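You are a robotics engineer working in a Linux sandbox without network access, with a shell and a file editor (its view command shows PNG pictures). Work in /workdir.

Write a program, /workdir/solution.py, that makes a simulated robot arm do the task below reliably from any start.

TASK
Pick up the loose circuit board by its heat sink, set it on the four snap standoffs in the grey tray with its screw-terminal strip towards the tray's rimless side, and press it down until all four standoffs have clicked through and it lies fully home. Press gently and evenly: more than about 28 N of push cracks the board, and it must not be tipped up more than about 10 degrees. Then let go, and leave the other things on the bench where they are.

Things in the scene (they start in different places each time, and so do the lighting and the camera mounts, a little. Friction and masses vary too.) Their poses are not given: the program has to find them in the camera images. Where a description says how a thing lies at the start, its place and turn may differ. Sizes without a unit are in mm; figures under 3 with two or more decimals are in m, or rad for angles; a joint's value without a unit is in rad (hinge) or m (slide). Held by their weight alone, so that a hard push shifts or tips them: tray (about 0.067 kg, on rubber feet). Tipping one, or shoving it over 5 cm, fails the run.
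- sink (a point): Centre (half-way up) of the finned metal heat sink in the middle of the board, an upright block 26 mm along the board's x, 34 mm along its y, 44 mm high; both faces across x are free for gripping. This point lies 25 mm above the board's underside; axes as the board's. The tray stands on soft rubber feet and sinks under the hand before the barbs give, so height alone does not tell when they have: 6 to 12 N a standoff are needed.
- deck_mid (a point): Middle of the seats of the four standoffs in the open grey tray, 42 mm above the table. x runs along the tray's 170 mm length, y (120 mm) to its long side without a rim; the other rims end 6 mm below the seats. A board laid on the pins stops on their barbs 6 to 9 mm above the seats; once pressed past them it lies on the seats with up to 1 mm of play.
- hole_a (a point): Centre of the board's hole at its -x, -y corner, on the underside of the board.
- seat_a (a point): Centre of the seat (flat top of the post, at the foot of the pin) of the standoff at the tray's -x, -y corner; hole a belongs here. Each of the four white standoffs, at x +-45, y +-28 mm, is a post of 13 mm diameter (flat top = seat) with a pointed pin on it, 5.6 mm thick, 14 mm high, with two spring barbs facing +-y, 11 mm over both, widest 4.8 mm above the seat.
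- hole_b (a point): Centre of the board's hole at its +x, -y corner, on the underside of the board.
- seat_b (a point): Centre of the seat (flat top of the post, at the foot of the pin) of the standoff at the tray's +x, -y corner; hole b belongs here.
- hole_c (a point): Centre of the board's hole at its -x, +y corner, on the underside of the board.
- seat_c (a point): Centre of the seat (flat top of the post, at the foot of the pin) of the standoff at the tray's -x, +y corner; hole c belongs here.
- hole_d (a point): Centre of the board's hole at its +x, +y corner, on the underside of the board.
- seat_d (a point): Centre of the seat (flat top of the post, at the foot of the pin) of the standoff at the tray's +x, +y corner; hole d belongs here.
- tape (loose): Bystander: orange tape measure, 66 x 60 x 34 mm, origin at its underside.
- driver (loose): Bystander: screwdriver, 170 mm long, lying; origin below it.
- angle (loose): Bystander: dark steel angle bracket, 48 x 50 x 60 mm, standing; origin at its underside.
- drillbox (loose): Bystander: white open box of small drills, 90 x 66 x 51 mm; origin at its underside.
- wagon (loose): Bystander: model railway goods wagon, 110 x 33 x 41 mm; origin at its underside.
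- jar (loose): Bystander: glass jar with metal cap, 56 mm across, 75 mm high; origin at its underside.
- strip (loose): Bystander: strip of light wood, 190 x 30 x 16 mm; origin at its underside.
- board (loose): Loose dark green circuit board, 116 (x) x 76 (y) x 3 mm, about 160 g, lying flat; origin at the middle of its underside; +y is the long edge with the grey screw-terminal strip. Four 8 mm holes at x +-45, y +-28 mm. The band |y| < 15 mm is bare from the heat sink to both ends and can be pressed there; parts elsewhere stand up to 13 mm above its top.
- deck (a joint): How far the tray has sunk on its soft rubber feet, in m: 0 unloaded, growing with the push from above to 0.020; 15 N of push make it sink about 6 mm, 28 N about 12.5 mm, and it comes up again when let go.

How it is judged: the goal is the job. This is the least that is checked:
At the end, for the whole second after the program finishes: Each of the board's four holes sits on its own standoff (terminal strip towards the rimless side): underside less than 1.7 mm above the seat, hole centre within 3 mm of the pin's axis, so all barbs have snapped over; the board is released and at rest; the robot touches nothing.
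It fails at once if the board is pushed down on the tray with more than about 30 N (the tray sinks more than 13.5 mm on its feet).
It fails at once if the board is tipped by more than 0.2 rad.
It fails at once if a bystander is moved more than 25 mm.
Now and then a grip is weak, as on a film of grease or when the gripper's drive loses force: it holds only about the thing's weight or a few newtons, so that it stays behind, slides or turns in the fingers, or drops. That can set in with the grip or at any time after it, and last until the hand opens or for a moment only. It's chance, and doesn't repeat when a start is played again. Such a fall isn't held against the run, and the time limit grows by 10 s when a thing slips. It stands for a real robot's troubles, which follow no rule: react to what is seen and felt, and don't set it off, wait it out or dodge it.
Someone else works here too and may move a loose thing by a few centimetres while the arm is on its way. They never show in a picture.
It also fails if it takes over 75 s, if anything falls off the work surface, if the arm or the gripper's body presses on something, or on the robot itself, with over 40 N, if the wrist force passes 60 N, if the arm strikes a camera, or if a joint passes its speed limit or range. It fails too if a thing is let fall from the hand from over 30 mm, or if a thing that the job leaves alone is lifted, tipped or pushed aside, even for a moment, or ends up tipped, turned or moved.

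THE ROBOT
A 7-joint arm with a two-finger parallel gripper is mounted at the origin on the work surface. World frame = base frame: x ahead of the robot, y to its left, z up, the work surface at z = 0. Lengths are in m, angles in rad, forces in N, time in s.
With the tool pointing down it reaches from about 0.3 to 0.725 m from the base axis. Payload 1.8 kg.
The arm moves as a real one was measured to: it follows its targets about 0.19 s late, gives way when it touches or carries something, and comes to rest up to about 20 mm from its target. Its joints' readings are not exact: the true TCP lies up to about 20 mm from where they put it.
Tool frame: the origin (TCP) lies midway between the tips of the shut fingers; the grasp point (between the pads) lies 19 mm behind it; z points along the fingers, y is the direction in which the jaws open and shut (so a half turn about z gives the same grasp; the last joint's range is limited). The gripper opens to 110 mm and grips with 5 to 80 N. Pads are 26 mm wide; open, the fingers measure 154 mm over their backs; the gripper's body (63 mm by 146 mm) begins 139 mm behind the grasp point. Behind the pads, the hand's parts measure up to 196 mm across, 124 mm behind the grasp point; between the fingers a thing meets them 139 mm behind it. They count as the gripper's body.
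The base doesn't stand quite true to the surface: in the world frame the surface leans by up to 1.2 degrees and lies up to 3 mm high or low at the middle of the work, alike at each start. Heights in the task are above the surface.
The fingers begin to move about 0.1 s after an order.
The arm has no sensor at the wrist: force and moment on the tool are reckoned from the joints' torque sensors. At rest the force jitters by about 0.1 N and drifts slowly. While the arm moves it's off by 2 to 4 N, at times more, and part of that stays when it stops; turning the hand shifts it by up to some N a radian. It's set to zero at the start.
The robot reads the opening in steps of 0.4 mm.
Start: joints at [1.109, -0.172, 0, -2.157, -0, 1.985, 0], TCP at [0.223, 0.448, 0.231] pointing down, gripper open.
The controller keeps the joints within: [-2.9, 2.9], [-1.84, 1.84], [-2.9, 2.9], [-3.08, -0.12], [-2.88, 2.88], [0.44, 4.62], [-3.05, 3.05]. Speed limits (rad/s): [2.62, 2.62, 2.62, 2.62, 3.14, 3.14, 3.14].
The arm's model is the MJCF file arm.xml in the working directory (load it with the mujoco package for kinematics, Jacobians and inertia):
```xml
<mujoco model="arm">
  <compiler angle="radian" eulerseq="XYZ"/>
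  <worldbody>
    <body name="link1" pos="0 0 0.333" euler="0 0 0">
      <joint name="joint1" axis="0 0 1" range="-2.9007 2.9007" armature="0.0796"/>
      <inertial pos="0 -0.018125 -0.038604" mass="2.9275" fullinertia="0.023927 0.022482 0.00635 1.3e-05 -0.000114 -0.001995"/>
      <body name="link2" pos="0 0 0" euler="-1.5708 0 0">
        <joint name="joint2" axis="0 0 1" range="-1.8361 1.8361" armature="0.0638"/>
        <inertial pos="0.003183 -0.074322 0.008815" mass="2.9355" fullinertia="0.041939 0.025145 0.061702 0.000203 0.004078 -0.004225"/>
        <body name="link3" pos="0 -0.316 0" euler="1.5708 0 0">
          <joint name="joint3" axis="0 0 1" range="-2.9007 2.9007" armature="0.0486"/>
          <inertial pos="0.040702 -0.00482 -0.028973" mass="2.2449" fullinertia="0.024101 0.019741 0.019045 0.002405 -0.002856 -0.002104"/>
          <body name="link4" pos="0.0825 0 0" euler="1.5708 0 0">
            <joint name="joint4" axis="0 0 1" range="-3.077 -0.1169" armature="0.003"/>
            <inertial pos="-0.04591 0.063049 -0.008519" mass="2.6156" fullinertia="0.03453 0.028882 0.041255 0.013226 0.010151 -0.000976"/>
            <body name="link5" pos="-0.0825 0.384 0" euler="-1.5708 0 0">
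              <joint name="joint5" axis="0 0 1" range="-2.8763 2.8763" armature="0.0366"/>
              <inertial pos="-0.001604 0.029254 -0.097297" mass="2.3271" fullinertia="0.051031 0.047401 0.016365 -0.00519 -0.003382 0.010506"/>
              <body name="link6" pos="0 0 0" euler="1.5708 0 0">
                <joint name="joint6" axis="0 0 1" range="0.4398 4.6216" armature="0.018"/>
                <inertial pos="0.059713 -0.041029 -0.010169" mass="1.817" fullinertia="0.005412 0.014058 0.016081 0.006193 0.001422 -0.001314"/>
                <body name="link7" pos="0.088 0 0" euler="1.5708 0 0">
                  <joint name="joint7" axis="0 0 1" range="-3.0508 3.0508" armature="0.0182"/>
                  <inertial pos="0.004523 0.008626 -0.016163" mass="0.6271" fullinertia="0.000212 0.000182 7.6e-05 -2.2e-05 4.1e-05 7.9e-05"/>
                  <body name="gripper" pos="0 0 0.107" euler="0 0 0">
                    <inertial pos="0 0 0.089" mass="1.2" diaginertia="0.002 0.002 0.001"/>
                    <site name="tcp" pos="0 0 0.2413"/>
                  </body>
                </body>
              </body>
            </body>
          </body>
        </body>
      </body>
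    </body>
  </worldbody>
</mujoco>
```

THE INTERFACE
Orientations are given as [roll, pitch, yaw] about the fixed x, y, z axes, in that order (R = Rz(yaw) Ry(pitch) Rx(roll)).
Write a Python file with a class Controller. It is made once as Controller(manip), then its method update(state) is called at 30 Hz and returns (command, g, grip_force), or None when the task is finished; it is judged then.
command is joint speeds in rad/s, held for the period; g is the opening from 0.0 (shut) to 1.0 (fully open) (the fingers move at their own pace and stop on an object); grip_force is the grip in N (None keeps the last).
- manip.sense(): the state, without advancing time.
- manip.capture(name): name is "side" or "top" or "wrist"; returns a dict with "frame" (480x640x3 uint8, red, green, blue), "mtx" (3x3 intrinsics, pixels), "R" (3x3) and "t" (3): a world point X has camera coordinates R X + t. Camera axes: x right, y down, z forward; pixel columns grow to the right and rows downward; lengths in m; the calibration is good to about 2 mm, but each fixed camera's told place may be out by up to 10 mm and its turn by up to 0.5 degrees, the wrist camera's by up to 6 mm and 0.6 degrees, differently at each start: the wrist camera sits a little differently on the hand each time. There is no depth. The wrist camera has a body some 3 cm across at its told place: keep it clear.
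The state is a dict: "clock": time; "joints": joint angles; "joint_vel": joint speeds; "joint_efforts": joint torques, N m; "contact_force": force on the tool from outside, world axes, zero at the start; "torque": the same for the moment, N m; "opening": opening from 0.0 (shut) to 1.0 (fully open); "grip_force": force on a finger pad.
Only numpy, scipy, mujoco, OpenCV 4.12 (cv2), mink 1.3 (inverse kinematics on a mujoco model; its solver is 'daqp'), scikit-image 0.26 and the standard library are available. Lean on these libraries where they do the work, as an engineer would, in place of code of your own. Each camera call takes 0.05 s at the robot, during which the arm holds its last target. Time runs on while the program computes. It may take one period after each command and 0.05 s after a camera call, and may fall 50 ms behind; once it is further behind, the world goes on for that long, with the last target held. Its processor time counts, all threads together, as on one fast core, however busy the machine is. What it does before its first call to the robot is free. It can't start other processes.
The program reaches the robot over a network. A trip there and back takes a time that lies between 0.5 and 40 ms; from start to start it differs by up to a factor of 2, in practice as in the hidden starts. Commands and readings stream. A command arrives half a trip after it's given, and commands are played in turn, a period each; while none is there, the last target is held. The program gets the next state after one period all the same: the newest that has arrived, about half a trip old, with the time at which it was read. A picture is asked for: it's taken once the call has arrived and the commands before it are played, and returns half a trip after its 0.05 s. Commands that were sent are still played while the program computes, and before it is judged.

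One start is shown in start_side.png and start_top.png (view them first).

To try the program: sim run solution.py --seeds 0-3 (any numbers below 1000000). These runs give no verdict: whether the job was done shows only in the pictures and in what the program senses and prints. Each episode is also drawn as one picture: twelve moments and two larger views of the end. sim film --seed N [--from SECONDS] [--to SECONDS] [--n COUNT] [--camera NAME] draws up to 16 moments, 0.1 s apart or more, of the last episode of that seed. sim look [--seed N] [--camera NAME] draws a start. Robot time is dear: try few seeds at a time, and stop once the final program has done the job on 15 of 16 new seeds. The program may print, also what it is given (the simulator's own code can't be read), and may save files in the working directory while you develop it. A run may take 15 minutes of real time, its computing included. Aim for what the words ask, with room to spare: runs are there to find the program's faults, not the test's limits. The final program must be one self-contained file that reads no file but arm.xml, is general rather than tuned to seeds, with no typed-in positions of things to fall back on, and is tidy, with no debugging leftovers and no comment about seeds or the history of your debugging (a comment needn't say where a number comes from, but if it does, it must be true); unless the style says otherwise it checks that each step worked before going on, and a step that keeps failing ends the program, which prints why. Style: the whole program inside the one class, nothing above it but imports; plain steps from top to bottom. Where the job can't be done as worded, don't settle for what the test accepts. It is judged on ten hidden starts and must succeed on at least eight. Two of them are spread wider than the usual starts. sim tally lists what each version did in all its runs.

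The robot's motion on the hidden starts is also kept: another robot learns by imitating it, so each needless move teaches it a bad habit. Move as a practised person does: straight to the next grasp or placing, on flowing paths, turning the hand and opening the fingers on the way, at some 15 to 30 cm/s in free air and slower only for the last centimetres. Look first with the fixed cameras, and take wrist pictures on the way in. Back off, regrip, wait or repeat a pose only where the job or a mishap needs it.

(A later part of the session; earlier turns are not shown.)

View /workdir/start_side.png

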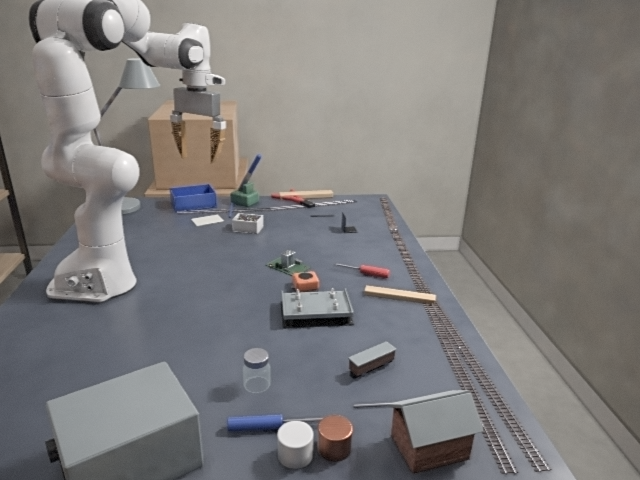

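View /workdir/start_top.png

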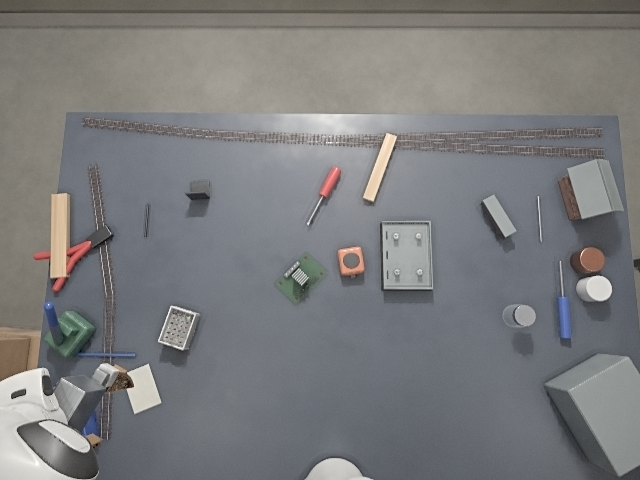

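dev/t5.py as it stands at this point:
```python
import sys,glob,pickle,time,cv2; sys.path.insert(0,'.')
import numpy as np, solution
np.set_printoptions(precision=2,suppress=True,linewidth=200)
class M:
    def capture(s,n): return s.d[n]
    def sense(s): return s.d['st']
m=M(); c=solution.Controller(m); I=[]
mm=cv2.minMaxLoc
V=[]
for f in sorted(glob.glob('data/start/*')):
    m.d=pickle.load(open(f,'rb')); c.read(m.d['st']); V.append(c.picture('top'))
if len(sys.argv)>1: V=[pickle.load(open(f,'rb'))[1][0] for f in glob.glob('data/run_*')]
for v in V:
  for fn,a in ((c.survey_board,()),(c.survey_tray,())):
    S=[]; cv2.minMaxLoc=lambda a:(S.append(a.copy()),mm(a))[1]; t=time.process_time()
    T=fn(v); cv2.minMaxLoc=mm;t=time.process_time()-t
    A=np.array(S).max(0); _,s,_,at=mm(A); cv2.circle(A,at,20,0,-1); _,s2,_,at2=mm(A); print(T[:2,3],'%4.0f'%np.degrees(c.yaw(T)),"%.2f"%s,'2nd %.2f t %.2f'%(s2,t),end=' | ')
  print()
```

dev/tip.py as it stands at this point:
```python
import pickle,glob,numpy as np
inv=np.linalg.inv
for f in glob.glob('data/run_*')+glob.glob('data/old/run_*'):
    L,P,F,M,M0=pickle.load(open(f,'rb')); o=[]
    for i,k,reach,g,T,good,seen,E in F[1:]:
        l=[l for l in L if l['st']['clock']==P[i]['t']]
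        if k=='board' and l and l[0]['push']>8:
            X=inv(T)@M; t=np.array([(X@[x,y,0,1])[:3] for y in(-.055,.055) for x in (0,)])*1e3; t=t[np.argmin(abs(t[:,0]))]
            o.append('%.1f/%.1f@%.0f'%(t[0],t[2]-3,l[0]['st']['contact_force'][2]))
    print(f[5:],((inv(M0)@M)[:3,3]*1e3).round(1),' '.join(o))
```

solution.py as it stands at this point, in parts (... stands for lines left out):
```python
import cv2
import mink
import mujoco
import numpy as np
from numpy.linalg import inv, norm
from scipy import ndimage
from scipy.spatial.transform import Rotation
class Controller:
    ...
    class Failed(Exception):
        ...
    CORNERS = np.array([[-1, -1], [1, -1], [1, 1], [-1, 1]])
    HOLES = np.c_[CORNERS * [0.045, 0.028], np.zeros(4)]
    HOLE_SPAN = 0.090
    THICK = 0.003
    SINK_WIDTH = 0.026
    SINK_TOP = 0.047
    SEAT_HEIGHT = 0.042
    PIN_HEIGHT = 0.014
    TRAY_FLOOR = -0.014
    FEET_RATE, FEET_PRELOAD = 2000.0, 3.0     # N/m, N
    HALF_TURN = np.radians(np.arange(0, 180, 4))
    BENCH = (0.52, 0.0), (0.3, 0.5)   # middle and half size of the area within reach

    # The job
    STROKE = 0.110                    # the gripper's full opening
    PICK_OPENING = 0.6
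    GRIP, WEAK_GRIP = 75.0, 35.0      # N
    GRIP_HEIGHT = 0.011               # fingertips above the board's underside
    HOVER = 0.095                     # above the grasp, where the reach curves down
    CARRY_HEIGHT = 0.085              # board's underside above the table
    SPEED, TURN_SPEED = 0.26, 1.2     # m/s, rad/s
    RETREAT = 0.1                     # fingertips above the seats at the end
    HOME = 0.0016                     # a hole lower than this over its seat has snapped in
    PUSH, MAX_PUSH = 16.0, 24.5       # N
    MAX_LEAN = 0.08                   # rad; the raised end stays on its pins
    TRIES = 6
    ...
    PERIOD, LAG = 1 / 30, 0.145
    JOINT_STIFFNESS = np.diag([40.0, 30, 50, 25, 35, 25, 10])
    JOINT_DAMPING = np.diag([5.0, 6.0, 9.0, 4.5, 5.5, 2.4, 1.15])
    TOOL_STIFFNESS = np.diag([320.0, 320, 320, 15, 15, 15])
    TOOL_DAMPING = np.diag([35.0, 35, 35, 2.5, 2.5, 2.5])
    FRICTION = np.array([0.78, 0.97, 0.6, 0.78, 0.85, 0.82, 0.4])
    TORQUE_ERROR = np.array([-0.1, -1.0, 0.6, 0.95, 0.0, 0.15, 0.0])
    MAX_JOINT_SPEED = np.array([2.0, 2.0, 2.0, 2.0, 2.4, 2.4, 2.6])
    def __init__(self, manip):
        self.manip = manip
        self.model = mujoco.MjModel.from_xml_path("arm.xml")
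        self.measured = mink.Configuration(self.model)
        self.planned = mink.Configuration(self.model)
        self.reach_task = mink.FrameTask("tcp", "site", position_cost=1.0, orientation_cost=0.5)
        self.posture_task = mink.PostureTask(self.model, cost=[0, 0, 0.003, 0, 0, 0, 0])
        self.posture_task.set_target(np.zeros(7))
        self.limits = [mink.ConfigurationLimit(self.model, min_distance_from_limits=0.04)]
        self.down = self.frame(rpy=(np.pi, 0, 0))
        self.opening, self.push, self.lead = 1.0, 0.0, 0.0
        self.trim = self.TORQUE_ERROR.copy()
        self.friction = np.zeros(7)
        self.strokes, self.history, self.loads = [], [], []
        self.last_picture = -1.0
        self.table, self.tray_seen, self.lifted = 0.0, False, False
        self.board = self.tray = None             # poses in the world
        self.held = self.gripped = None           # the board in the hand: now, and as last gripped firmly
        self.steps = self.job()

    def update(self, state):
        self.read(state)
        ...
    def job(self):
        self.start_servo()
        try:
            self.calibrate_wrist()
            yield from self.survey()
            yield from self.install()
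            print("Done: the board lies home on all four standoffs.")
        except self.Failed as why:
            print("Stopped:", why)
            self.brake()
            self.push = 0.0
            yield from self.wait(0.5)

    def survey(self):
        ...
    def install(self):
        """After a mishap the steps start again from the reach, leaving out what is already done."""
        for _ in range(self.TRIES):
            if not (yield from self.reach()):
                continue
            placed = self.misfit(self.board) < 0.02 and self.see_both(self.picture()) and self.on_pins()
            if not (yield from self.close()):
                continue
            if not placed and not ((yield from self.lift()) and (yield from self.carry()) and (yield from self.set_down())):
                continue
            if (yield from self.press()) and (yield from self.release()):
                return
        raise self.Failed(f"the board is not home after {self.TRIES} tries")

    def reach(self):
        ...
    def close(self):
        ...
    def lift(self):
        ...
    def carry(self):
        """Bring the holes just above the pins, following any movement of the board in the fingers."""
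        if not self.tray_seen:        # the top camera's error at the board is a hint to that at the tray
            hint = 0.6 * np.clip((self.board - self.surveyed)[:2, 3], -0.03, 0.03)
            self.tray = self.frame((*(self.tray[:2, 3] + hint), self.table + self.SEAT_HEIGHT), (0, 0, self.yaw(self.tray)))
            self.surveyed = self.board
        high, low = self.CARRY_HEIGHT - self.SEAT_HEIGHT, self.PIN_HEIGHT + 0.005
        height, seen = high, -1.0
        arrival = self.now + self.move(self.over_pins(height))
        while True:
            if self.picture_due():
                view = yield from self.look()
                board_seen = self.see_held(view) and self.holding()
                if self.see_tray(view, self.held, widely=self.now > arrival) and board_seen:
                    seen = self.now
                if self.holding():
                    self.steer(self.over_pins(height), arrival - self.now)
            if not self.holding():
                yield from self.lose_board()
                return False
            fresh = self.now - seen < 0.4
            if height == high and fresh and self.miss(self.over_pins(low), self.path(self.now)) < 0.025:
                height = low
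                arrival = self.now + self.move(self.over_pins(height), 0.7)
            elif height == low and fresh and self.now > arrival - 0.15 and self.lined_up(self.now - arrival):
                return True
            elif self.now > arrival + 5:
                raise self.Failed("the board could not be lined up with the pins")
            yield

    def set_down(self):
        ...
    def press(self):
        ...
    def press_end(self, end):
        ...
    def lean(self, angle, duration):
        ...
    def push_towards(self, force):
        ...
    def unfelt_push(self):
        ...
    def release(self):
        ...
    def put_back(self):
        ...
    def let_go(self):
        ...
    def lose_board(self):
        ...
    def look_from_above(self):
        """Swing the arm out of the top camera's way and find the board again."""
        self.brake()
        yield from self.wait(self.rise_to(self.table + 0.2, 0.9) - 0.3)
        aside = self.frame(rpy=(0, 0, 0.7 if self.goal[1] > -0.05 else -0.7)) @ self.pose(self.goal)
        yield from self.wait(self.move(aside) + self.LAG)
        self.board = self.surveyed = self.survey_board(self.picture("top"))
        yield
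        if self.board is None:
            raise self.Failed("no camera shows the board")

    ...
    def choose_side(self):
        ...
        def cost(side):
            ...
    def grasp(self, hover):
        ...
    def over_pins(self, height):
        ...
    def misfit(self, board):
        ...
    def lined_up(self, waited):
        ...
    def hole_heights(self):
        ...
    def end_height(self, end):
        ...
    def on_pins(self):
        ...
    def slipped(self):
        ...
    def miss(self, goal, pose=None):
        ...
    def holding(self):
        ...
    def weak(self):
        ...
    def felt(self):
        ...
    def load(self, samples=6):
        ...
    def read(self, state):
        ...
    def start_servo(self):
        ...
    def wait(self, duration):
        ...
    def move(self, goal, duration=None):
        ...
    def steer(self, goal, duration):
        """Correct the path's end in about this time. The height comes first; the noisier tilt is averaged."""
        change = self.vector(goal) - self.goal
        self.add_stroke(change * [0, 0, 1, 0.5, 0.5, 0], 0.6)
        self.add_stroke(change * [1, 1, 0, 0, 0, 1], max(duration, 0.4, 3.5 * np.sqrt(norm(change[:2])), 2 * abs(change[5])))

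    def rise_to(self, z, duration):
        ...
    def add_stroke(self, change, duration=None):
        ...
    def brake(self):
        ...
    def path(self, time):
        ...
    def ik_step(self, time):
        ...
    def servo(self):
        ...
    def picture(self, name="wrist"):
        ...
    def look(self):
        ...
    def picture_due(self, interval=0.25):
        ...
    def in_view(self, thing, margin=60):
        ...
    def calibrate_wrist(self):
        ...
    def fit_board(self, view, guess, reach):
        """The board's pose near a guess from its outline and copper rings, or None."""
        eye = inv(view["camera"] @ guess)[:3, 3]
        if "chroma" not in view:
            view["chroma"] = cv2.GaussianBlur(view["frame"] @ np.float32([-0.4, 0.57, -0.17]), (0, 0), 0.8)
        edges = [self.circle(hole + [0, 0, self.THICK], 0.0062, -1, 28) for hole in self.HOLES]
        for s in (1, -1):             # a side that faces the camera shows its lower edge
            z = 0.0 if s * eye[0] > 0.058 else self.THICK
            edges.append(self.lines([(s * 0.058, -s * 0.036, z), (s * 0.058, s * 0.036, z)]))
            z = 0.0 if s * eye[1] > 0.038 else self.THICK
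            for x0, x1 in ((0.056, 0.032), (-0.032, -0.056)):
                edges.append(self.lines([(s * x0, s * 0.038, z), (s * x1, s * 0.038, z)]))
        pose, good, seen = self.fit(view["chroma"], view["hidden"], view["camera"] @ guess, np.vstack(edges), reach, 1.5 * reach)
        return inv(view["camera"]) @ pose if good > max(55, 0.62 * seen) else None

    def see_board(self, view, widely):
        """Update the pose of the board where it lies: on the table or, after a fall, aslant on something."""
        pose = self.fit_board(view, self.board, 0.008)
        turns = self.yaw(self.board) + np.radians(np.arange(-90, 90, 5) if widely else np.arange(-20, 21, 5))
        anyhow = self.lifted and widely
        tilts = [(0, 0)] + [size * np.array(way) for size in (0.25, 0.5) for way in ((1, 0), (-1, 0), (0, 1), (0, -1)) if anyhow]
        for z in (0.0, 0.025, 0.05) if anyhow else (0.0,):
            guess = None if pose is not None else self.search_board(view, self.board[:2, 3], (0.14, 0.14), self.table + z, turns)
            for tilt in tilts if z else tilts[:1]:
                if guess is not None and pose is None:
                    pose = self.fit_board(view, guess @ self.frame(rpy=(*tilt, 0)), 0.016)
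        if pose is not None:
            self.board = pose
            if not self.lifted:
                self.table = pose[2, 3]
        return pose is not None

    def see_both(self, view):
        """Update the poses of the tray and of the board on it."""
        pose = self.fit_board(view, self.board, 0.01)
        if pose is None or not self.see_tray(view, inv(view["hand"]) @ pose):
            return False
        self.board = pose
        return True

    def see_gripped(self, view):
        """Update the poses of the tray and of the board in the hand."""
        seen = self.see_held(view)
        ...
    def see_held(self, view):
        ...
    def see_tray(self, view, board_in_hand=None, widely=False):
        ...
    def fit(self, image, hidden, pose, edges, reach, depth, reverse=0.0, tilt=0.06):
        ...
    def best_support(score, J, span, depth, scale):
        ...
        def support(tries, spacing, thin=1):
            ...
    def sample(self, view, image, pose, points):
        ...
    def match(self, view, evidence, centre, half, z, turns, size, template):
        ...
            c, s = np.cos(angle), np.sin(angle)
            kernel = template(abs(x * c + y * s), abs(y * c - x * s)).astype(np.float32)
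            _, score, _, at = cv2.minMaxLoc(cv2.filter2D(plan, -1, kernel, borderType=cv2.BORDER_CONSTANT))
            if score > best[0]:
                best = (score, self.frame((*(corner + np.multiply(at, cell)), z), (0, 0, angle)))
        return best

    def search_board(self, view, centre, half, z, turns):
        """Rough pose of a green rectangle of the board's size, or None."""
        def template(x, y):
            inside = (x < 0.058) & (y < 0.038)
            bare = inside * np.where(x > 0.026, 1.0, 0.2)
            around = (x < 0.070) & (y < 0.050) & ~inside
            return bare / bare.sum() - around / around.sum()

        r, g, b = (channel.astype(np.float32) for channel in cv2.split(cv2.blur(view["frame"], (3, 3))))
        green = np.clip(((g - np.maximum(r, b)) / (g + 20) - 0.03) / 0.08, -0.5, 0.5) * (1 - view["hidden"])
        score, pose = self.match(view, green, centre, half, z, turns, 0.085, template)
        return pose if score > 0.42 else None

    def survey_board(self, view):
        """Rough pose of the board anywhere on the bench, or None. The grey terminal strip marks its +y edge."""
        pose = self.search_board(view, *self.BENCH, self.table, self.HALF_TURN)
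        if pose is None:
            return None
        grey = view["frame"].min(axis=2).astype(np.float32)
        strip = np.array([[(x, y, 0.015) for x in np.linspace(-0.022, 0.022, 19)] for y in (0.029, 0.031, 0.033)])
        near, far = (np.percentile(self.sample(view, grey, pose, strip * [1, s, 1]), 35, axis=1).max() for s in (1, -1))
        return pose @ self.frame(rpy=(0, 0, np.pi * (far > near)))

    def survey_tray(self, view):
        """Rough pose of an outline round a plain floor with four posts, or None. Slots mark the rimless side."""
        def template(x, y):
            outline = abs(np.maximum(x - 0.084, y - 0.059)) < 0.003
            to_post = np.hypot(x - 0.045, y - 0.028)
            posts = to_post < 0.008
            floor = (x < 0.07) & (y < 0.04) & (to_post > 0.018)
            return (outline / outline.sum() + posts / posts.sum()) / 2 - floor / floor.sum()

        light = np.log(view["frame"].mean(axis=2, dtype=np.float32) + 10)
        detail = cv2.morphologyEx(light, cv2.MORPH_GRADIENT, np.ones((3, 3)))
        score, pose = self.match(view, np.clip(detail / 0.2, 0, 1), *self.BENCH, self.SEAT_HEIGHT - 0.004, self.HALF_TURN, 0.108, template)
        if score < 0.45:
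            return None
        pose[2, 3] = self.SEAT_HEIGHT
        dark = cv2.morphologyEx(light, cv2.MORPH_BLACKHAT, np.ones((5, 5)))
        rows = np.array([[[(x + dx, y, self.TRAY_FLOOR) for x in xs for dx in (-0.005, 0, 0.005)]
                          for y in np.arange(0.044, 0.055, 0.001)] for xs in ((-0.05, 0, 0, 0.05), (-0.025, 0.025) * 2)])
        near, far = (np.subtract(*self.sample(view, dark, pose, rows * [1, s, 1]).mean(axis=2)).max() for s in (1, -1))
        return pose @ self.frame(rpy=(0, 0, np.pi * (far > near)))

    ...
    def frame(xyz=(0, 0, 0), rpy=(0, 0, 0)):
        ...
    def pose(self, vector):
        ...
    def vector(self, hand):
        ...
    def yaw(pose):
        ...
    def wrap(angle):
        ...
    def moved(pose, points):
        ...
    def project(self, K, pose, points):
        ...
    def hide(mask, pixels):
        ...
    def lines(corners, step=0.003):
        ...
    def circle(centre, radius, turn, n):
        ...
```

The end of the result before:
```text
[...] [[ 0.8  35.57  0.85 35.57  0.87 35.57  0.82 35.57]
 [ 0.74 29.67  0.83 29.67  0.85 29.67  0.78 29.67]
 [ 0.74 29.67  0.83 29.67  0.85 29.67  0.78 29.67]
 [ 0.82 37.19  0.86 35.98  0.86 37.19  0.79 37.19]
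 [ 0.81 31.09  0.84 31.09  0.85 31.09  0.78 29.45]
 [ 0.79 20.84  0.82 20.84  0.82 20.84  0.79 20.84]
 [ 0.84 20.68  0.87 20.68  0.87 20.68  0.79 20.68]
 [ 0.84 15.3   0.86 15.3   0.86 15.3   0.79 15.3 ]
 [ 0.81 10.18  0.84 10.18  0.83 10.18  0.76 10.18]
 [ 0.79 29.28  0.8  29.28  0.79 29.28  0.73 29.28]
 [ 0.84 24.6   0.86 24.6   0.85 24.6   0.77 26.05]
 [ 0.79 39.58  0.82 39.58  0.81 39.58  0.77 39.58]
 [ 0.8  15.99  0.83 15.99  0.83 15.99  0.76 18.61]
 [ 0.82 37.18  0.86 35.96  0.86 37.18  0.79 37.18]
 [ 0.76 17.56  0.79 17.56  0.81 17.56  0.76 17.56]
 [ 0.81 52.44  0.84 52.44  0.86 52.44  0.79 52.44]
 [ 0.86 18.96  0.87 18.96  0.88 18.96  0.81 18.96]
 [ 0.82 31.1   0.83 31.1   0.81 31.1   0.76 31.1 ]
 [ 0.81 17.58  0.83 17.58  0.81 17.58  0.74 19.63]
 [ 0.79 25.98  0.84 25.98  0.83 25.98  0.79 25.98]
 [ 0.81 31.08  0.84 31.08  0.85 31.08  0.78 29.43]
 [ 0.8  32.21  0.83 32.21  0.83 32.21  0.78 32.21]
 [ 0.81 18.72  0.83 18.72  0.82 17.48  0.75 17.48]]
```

```bash
cd /workdir && export OMP_NUM_THREADS=1; python - <<'E'
s=open('solution.py').read()
s=s.replace('''    def search_board(self, view, centre, half, z, turns):
        """Rough pose of a green rectangle of the board's size, or None."""''','''    def search_board(self, view, centre, half, z, turns):
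        """Score and rough pose of the best green rectangle of the board's size. Glare leaves the excess of green."""''')
s=s.replace('''        green = np.clip(((g - np.maximum(r, b)) / (g + 20) - 0.03) / 0.08, -0.5, 0.5) * (1 - view["hidden"])
        score, pose = self.match(view, green, centre, half, z, turns, 0.085, template)
        return pose if score > 0.42 else None
''','''        green = np.clip((g - np.maximum(r, b) - 2) / 6, -0.5, 0.5) * (1 - view["hidden"])
        return self.match(view, green, centre, half, z, turns, 0.085, template)
''')
s=s.replace('''        pose = self.search_board(view, *self.BENCH, self.table, self.HALF_TURN)
        if pose is None:
''','''        score, pose = self.search_board(view, *self.BENCH, self.table, self.HALF_TURN)
        if score < 0.42:
''')
a=s.index('    def see_board(self, view, widely):'); b=s.index('    def see_both(')
s=s[:a]+'''    def see_board(self, view, widely):
        """Update the pose of the board where it lies."""
        for guess, reach in self.board_guesses(view, widely):
            pose = self.fit_board(view, guess, reach)
            if pose is not None:
                self.board = pose
                if not self.lifted:
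                    self.table = pose[2, 3]
                return True
        return False

    def board_guesses(self, view, widely):
        """Where the board was last, then nearby on the table, then (after a fall) aslant on something."""
        yield self.board, 0.008
        turns = self.yaw(self.board) + np.radians(np.arange(-90, 90, 5) if widely else np.arange(-20, 21, 5))
        aslant = [size * np.array(way) for size in (0.25, 0.5) for way in ((1, 0), (-1, 0), (0, 1), (0, -1))]
        for z in (0.0, 0.025, 0.05) if self.lifted and widely else (0.0,):
            score, guess = self.search_board(view, self.board[:2, 3], (0.14, 0.14), self.table + z, turns)
            if score > 0.3:
                for tilt in [(0, 0)] + (aslant if z else []):
                    yield guess @ self.frame(rpy=(*tilt, 0)), 0.016

'''+s[b:]
s=s.replace("(0, 0, 0.7 if self.goal[1] > -0.05 else -0.7)","(0, 0, 0.7 if self.goal[1] < 0.05 else -0.7)")
open('solution.py','w').write(s)
E
python dev/t5.py; cat > dev/t7.py <<'E'
import sys,pickle,glob,numpy as np,cv2
sys.path.insert(0,'.'); import solution
np.set_printoptions(precision=1,suppress=True,linewidth=220); inv=np.linalg.inv
c=solution.Controller(None); n=0
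for f in glob.glob('data/run_*')+glob.glob('data/old/run_*'):
    L,P,F,M,M0=pickle.load(open(f,'rb')); c.K=P[1]['K']; c.mount=M
    tc=[l['st']['clock'] for l in L if 'close' in l['step']][0]
    ok=[x for x in F[1:] if x[1]=='board' and x[5]>.8*x[6] and x[5]>55 and P[x[0]]['t']<tc]
    T=inv(P[ok[-1][0]]['camera'])@ok[-1][4]; c.table=0; B=c.survey_board(P[0]); o=[]
    for i,p in enumerate(P):
        if p['t']>tc: break
        if not any(x[0]==i and x[1]=='board' for x in F[1:]): continue
        c.board=B; c.table=0; p.pop('chroma',0)
        o.append('%.0f'%(np.linalg.norm((c.board-T)[:3,3])*1e3) if c.see_board(p,False) else '-')
    print(f[-14:],o)
E
python dev/t7.py
```

```text
[ 0.51 -0.09]  -24 0.88 2nd 0.33 t 0.16 | [0.49 0.11]  -12 0.83 2nd 0.36 t 0.18 | 
[0.51 0.26]  -28 0.82 2nd 0.34 t 0.15 | [ 0.52 -0.21]   -4 0.82 2nd 0.35 t 0.18 | 
[0.5 0.1] -128 0.82 2nd 0.35 t 0.15 | [ 0.57 -0.1 ]  -20 0.83 2nd 0.32 t 0.18 | 
[ 0.57 -0.1 ] -116 0.86 2nd 0.33 t 0.15 | [0.52 0.21]  -16 0.80 2nd 0.35 t 0.17 | 
[0.48 0.14]   -8 0.85 2nd 0.32 t 0.15 | [ 0.57 -0.21]   16 0.85 2nd 0.35 t 0.18 | 
[ 0.5  -0.17]   64 0.81 2nd 0.34 t 0.16 | [0.51 0.13]   12 0.81 2nd 0.29 t 0.18 | 
[0.52 0.15]   48 0.82 2nd 0.34 t 0.14 | [ 0.54 -0.16]  -20 0.82 2nd 0.30 t 0.17 | 
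[0.58 0.26]  -84 0.78 2nd 0.39 t 0.14 | [ 0.48 -0.14]  -24 0.87 2nd 0.34 t 0.17 | 
[ 0.58 -0.05]   68 0.87 2nd 0.31 t 0.14 | [0.54 0.23]  -16 0.83 2nd 0.38 t 0.17 | 
[ 0.48 -0.13]   52 0.86 2nd 0.34 t 0.14 | [0.56 0.23]  -12 0.85 2nd 0.34 t 0.17 | 
[ 0.63 -0.15]  -60 0.83 2nd 0.34 t 0.14 | [0.57 0.24]   20 0.84 2nd 0.38 t 0.18 | 
[0.44 0.2 ]  -60 0.81 2nd 0.34 t 0.15 | [ 0.66 -0.09]  -24 0.84 2nd 0.36 t 0.18 | 
[0.45 0.22]   32 0.85 2nd 0.37 t 0.15 | [ 0.6 -0.2]   -8 0.82 2nd 0.35 t 0.17 | 
[ 0.53 -0.13]  140 0.86 2nd 0.33 t 0.14 | [0.57 0.11]   -8 0.84 2nd 0.36 t 0.18 | 
[ 0.57 -0.12]  -92 0.87 2nd 0.34 t 0.15 | [0.51 0.08]  -24 0.81 2nd 0.34 t 0.18 | 
[ 0.54 -0.26]   -4 0.85 2nd 0.34 t 0.15 | [0.44 0.26]  -24 0.80 2nd 0.34 t 0.18 | 
[0.59 0.16]  -28 0.81 2nd 0.34 t 0.15 | [ 0.45 -0.29]  -20 0.80 2nd 0.32 t 0.17 | 
[ 0.59 -0.3 ]   96 0.83 2nd 0.31 t 0.14 | [0.46 0.17]    4 0.80 2nd 0.30 t 0.17 | 
[ 0.46 -0.07]    4 0.83 2nd 0.31 t 0.15 | [0.51 0.25]   24 0.77 2nd 0.31 t 0.18 | 
[0.52 0.19]   84 0.83 2nd 0.34 t 0.15 | [ 0.5  -0.12]    4 0.83 2nd 0.32 t 0.18 | 
un_-115_84.pkl ['10', '6', '2', '0', '3']
n_-260_259.pkl ['-', '11', '4', '4', '4', '3', '3', '2', '2', '0']
n_-131_114.pkl ['-', '-', '3', '2', '2', '0', '3']
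n_216_-197.pkl ['-', '-', '5', '3', '3', '3', '0']
n_102_-100.pkl ['7', '5', '4', '3', '0']
un_-52_228.pkl ['9', '6', '3', '3', '0']
n_-103_207.pkl ['9', '6', '2', '2', '0', '2']
n_187_-122.pkl ['7', '5', '3', '2', '0']
n_259_-137.pkl ['11', '-', '4', '0', '3']
n_142_-206.pkl ['6', '4', '3', '0']
n_-169_133.pkl ['30', '8', '5', '3', '0']
n_-305_169.pkl ['6', '2', '2', '1', '3']
n_-131_114.pkl ['-', '-', '3', '2', '2', '0', '3']
n_151_-163.pkl ['5', '4', '3', '0']
n_-131_231.pkl ['12', '8', '6', '5', '3', '0']
un_-94_111.pkl ['-', '-', '2', '2', '0', '2']
n_160_-290.pkl ['8', '5', '3', '0', '3']
un_199_-91.pkl ['10', '8', '-', '3', '0', '3']
n_-146_244.pkl ['7', '5', '3', '3', '0']
n_216_-197.pkl ['-', '-', '5', '3', '3', '3', '0']
un_-65_253.pkl ['3', '2', '2', '0', '3']
n_259_-211.pkl ['8', '5', '3', '3', '0']
```

```bash
cd /workdir && python - <<'E'
s=open('solution.py').read()
def rep(a,b):
    global s
    assert s.count(a)==1,a
    s=s.replace(a,b)
rep("        if score < 0.42:\n","        if score < 0.5:\n")
rep('''            if not placed and not ((yield from self.lift()) and (yield from self.carry()) and (yield from self.set_down())):
                continue
            if (yield from self.press()) and (yield from self.release()):
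''','''            if not placed:
                placed = (yield from self.lift()) and (yield from self.carry()) and (yield from self.set_down())
            if placed and (yield from self.press()) and (yield from self.release()):
''')
rep('''            self.tray = self.frame((*(self.tray[:2, 3] + hint), self.table + self.SEAT_HEIGHT), (0, 0, self.yaw(self.tray)))
''','''            x, y = self.tray[:2, 3] + hint
            self.tray = self.frame((x, y, self.table + self.SEAT_HEIGHT), (0, 0, self.yaw(self.tray)))
''')
rep('''        self.add_stroke(change * [1, 1, 0, 0, 0, 1], max(duration, 0.4, 3.5 * np.sqrt(norm(change[:2])), 2 * abs(change[5])))
''','''        shortest = max(0.4, 3.5 * np.sqrt(norm(change[:2])), 2 * abs(change[5]))
        self.add_stroke(change * [1, 1, 0, 0, 0, 1], max(duration, shortest))
''')
rep('''        pose, good, seen = self.fit(view["chroma"], view["hidden"], view["camera"] @ guess, np.vstack(edges), reach, 1.5 * reach)
''','''        guess = view["camera"] @ guess
        pose, good, seen = self.fit(view["chroma"], view["hidden"], guess, np.vstack(edges), reach, 1.5 * reach)
''')
rep('''        detail = cv2.morphologyEx(light, cv2.MORPH_GRADIENT, np.ones((3, 3)))
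        score, pose = self.match(view, np.clip(detail / 0.2, 0, 1), *self.BENCH, self.SEAT_HEIGHT - 0.004, self.HALF_TURN, 0.108, template)
''','''        detail = np.clip(cv2.morphologyEx(light, cv2.MORPH_GRADIENT, np.ones((3, 3))) / 0.2, 0, 1)
        score, pose = self.match(view, detail, *self.BENCH, self.SEAT_HEIGHT - 0.004, self.HALF_TURN, 0.108, template)
''')
rep('''        """Score and rough pose of the best green rectangle of the board's size. Glare leaves the excess of green."""''','''        """Score and rough pose of the best green rectangle of the board's size."""''')
rep('''        self.board = self.tray = None             # poses in the world
        self.held = self.gripped = None           # the board in the hand: now, and as last gripped firmly
''','''        self.board = self.tray = None             # poses in the world
        self.surveyed = None                      # the board as the top camera saw it
        self.held = self.gripped = None           # the board in the hand: now, and before the lift or the press
        self.tray_at_rest = self.leaning = None   # for the press: the unloaded tray, the hand's planned pose
        self.side, self.unloaded = 0.0, 0.0       # the hand's turn on the heat sink; the force read when free
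''')
rep('''    BENCH = (0.52, 0.0), (0.3, 0.5)   # middle and half size of the area within reach
''','''    BENCH = (0.52, 0.0), (0.3, 0.5)   # middle and half size of the area searched
''')
open('solution.py','w').write(s)
E
awk 'length>120{print FILENAME": "FNR": "length": "$0}' solution.py; python - <<'E'
import re
s=open('/workdir/solution.py').read()
for n in set(re.findall(r'def (\w+)',s))|set(re.findall(r'\b[A-Z][A-Z_]{2,}\b',s)):
    if len(re.findall(r'\b'+n+r'\b',s))<2: print(n)
E
sed -n 10,66p solution.py; sed -n 253,335p solution.py
```

```text
solution.py: 543: 121:             profile = ((-0.002, 0.002), (0.003, 0.002), (0.025, -0.045), (0.042, -0.09), (0.042, -0.13), (-0.002, -0.13))
solution.py: 725: 121:             where = np.clip(tries.reshape(-1, 4).astype(np.float32) @ J[::thin].T + (r + 0.5), 0, 2 * r).astype(np.int32)
solution.py: 806: 121:                           for y in np.arange(0.044, 0.055, 0.001)] for xs in ((-0.05, 0, 0, 0.05), (-0.025, 0.025) * 2)])
WARP_INVERSE_MAP
BORDER_CONSTANT
MORPH_GRADIENT
INTER_NEAREST
MORPH_BLACKHAT
__init__
class Controller:
    """Puts the circuit board on the tray's standoffs and presses it home.

    All four barbs at once can need more push than the board bears, so the hand keeps hold of
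    the heat sink and rocks the board a little under a moderate push: one end clicks, then the other.

    The steps are generators that yield once per control period. They only lay down smooth,
    overlapping strokes of the hand; servo() makes the arm follow them. Poses are 4x4 matrices
    in the world as the joint readings see it, so the readings' error cancels between the wrist
    camera and the hand. The tray's origin is the middle of its seats.
    """

    class Failed(Exception):
        """A step did not work and repeating it has not helped."""

    # The things (m)
    CORNERS = np.array([[-1, -1], [1, -1], [1, 1], [-1, 1]])
    HOLES = np.c_[CORNERS * [0.045, 0.028], np.zeros(4)]
    HOLE_SPAN = 0.090
    THICK = 0.003
    SINK_WIDTH = 0.026
    SINK_TOP = 0.047
    SEAT_HEIGHT = 0.042
    PIN_HEIGHT = 0.014
    TRAY_FLOOR = -0.014
    FEET_RATE, FEET_PRELOAD = 2000.0, 3.0     # N/m, N
    HALF_TURN = np.radians(np.arange(0, 180, 4))
    BENCH = (0.52, 0.0), (0.3, 0.5)   # middle and half size of the area searched

    # The job
    STROKE = 0.110                    # the gripper's full opening
    PICK_OPENING = 0.6
    GRIP, WEAK_GRIP = 75.0, 35.0      # N
    GRIP_HEIGHT = 0.011               # fingertips above the board's underside
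    HOVER = 0.095                     # above the grasp, where the reach curves down
    CARRY_HEIGHT = 0.085              # board's underside above the table
    SPEED, TURN_SPEED = 0.26, 1.2     # m/s, rad/s
    RETREAT = 0.1                     # fingertips above the seats at the end
    HOME = 0.0016                     # a hole lower than this over its seat has snapped in
    PUSH, MAX_PUSH = 16.0, 24.5       # N
    MAX_LEAN = 0.08                   # rad; the raised end stays on its pins
    TRIES = 6

    # The arm's impedance, joint friction and steady torque error
    PERIOD, LAG = 1 / 30, 0.145
    JOINT_STIFFNESS = np.diag([40.0, 30, 50, 25, 35, 25, 10])
    JOINT_DAMPING = np.diag([5.0, 6.0, 9.0, 4.5, 5.5, 2.4, 1.15])
    TOOL_STIFFNESS = np.diag([320.0, 320, 320, 15, 15, 15])
    TOOL_DAMPING = np.diag([35.0, 35, 35, 2.5, 2.5, 2.5])
    FRICTION = np.array([0.78, 0.97, 0.6, 0.78, 0.85, 0.82, 0.4])
    TORQUE_ERROR = np.array([-0.1, -1.0, 0.6, 0.95, 0.0, 0.15, 0.0])
    MAX_JOINT_SPEED = np.array([2.0, 2.0, 2.0, 2.0, 2.4, 2.4, 2.6])

    def __init__(self, manip):
        self.manip = manip
        self.model = mujoco.MjModel.from_xml_path("arm.xml")
        self.measured = mink.Configuration(self.model)
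            print("The holes missed the pins: lining up again.")
            yield from self.wait(self.move(self.over_pins(self.PIN_HEIGHT + 0.005), 0.6) + self.LAG)
            self.see_gripped(self.picture())
            yield from self.wait(self.move(self.over_pins(self.PIN_HEIGHT + 0.005), 0.4) + self.LAG)
        raise self.Failed("the board does not go onto the pins")

    def press(self):
        """Rock the board home, one end after the other, and take the push off again."""
        self.tray_at_rest, self.gripped, self.leaning = self.tray, self.held, self.vector(self.hand)
        firm = abs(self.held[2, 3] - self.GRIP_HEIGHT) < 0.012 and not self.weak()
        firm = firm and (yield from self.press_end(1)) and (yield from self.press_end(-1))
        self.brake()
        while self.push > 0:
            self.push = max(0.0, self.push - 70 * self.PERIOD)
            self.goal[2] = self.hand[2, 3] + 0.001
            yield
        self.board = self.tray_at_rest @ inv(self.tray) @ self.board
        self.tray = self.tray_at_rest
        if not firm:
            print("The grip is not firm enough to press with: gripping again.")
            yield from self.let_go()
        return firm

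    def press_end(self, end):
        """Lean onto one end until its holes are seen on their seats. False if the grip gives way."""
        height, other = self.end_height(end), self.end_height(-end)
        angle = 0.014 if other < self.HOME else min(other / self.HOLE_SPAN + 0.014, self.MAX_LEAN)
        force, unfelt = self.PUSH, 0.0
        arrival = self.now + self.lean(end * angle, 1.2)
        deadline = arrival + 2.8
        while self.now < deadline:
            self.push_towards(force - unfelt)
            if self.picture_due(0.2) and self.see_gripped((yield from self.look())):
                before, height, unfelt = height, self.end_height(end), self.unfelt_push()
                if height < self.HOME and self.felt() > 0.7 * self.PUSH:
                    deadline = min(deadline, self.now + 0.1)
                if height < before - 0.002:           # the barbs have given
                    force = self.PUSH
                elif height > self.HOME and self.now > arrival + 0.1:
                    force, angle = min(force + 2.0, self.MAX_PUSH), max(angle, min(angle + 0.008, 0.04))
                    self.lean(end * angle, 0.4)
            if self.weak() or self.slipped():
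                return False
            yield
        return True

    def lean(self, angle, duration):
        """Add a stroke that tips the board to this angle, with its lower end on the seats."""
        board = self.tray_at_rest @ self.frame((0, 0, abs(angle) * self.HOLE_SPAN / 2), (0, angle, 0))
        before, self.leaning = self.leaning, self.vector(board @ inv(self.gripped))
        return self.add_stroke((self.leaning - before) * [0, 0, 1, 1, 1, 0], duration)

    def push_towards(self, force):
        """One period of force control; the path sinks along with the tray's feet."""
        more = np.clip(3 * (force - self.felt()), -30, 20) * self.PERIOD
        self.push = max(0.01, self.push + more)
        self.goal[2] -= more / self.FEET_RATE

    def unfelt_push(self):
        """How much more push the tray's sinking shows than the joints report."""
        borne = self.FEET_PRELOAD + self.FEET_RATE * (self.tray_at_rest[2, 3] - self.tray[2, 3])
        return max(0.0, borne - self.felt()) if borne > 12 else 0.0

    def release(self):
        """Open the hand and rise, checking on the way that all four holes lie on their seats."""
        self.opening = 1.0
        yield from self.wait(0.15)
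        arrival = self.now + self.rise_to(self.tray[2, 3] + self.RETREAT, 1.1) + self.LAG
        yield from self.wait(0.3)
        while self.now < arrival + 0.5:
            if self.picture_due() and self.see_both((yield from self.look())):
                if self.on_pins() and self.hole_heights().max() < self.HOME:
                    yield from self.wait(arrival - self.now)
                    return True
                if self.hole_heights().max() > 2 * self.HOME:
                    break
            yield
        print("The board is not home yet: pressing again.")
        self.brake()
        return False

    # ------------------------------------------------------------------ mishaps
```

```bash
cd /workdir && python - <<'E'
s=open('solution.py').read()
def rep(a,b):
    global s
    assert s.count(a)==1,a
    s=s.replace(a,b)
rep('''            profile = ((-0.002, 0.002), (0.003, 0.002), (0.025, -0.045), (0.042, -0.09), (0.042, -0.13), (-0.002, -0.13))
''','''            profile = (-0.002, 0.002), (0.003, 0.002), (0.025, -0.045), (0.042, -0.09), (0.042, -0.13), (-0.002, -0.13)
''')
rep('''            where = np.clip(tries.reshape(-1, 4).astype(np.float32) @ J[::thin].T + (r + 0.5), 0, 2 * r).astype(np.int32)
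''','''            shifts = tries.reshape(-1, 4).astype(np.float32) @ J[::thin].T
            where = np.clip(shifts + (r + 0.5), 0, 2 * r).astype(np.int32)
''')
rep('''                          for y in np.arange(0.044, 0.055, 0.001)] for xs in ((-0.05, 0, 0, 0.05), (-0.025, 0.025) * 2)])
''','''                          for y in np.arange(0.044, 0.055, 0.001)] for xs in (slots, between)])
''')
rep('''        rows = np.array([[[(x + dx''','''        slots, between = (-0.05, 0, 0, 0.05), (-0.025, 0.025) * 2
        rows = np.array([[[(x + dx''')
rep('''            print("Done: the board lies home on all four standoffs.")
''','''            print(f"Done: the board lies home, its highest hole {1000 * self.hole_heights().max():.1f} mm over the seat.")
''')
rep('''                    force, angle = min(force + 2.0, self.MAX_PUSH), max(angle, min(angle + 0.008, 0.04))
''','''                    force = min(force + 2.0, self.MAX_PUSH)
                    angle += 0.008 if angle < 0.035 else 0.0
''')
rep('''            print(f"Done: the board lies home, its highest hole {1000 * self.hole_heights().max():.1f} mm over the seat.")
''','''            highest = 1000 * self.hole_heights().max()
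            print(f"Done: the board lies home, its highest hole {highest:.1f} mm over the seat.")
''')
rep('''    HALF_TURN = np.radians(np.arange(0, 180, 4))
''','''    HALF_TURN = np.radians(np.arange(0, 180, 4))      # the turns searched
''')
open('solution.py','w').write(s)
E
sim run solution.py --seeds 100-103 | grep -v -e drawn -e printed: | sed 's/(forces smoothed.*limit)//'
```

```text
seed 100: ran (14.98 s, 0.32 s of it while the program computed)
  peaks : {'wrist_N': 14.86, 'joint_speed': 0.52}
    Done: the board lies home, its highest hole 0.4 mm over the seat.
seed 101: ran (14.72 s, 0.36 s of it while the program computed)
  peaks : {'wrist_N': 16.71, 'joint_speed': 0.28}
    Done: the board lies home, its highest hole 0.3 mm over the seat.
seed 102: ran (12.27 s, 0.31 s of it while the program computed)
  peaks : {'wrist_N': 15.97, 'joint_speed': 0.48}; upsets: ['board was moved 26 mm at 1.8 s']
    Done: the board lies home, its highest hole 0.3 mm over the seat.
seed 103: ran (15.21 s, 0.36 s of it while the program computed)
  peaks : {'wrist_N': 14.73, 'joint_speed': 0.62}; upsets: ['board was moved 18 mm at 3.0 s']
    Done: the board lies home, its highest hole 0.3 mm over the seat.
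4 run
```

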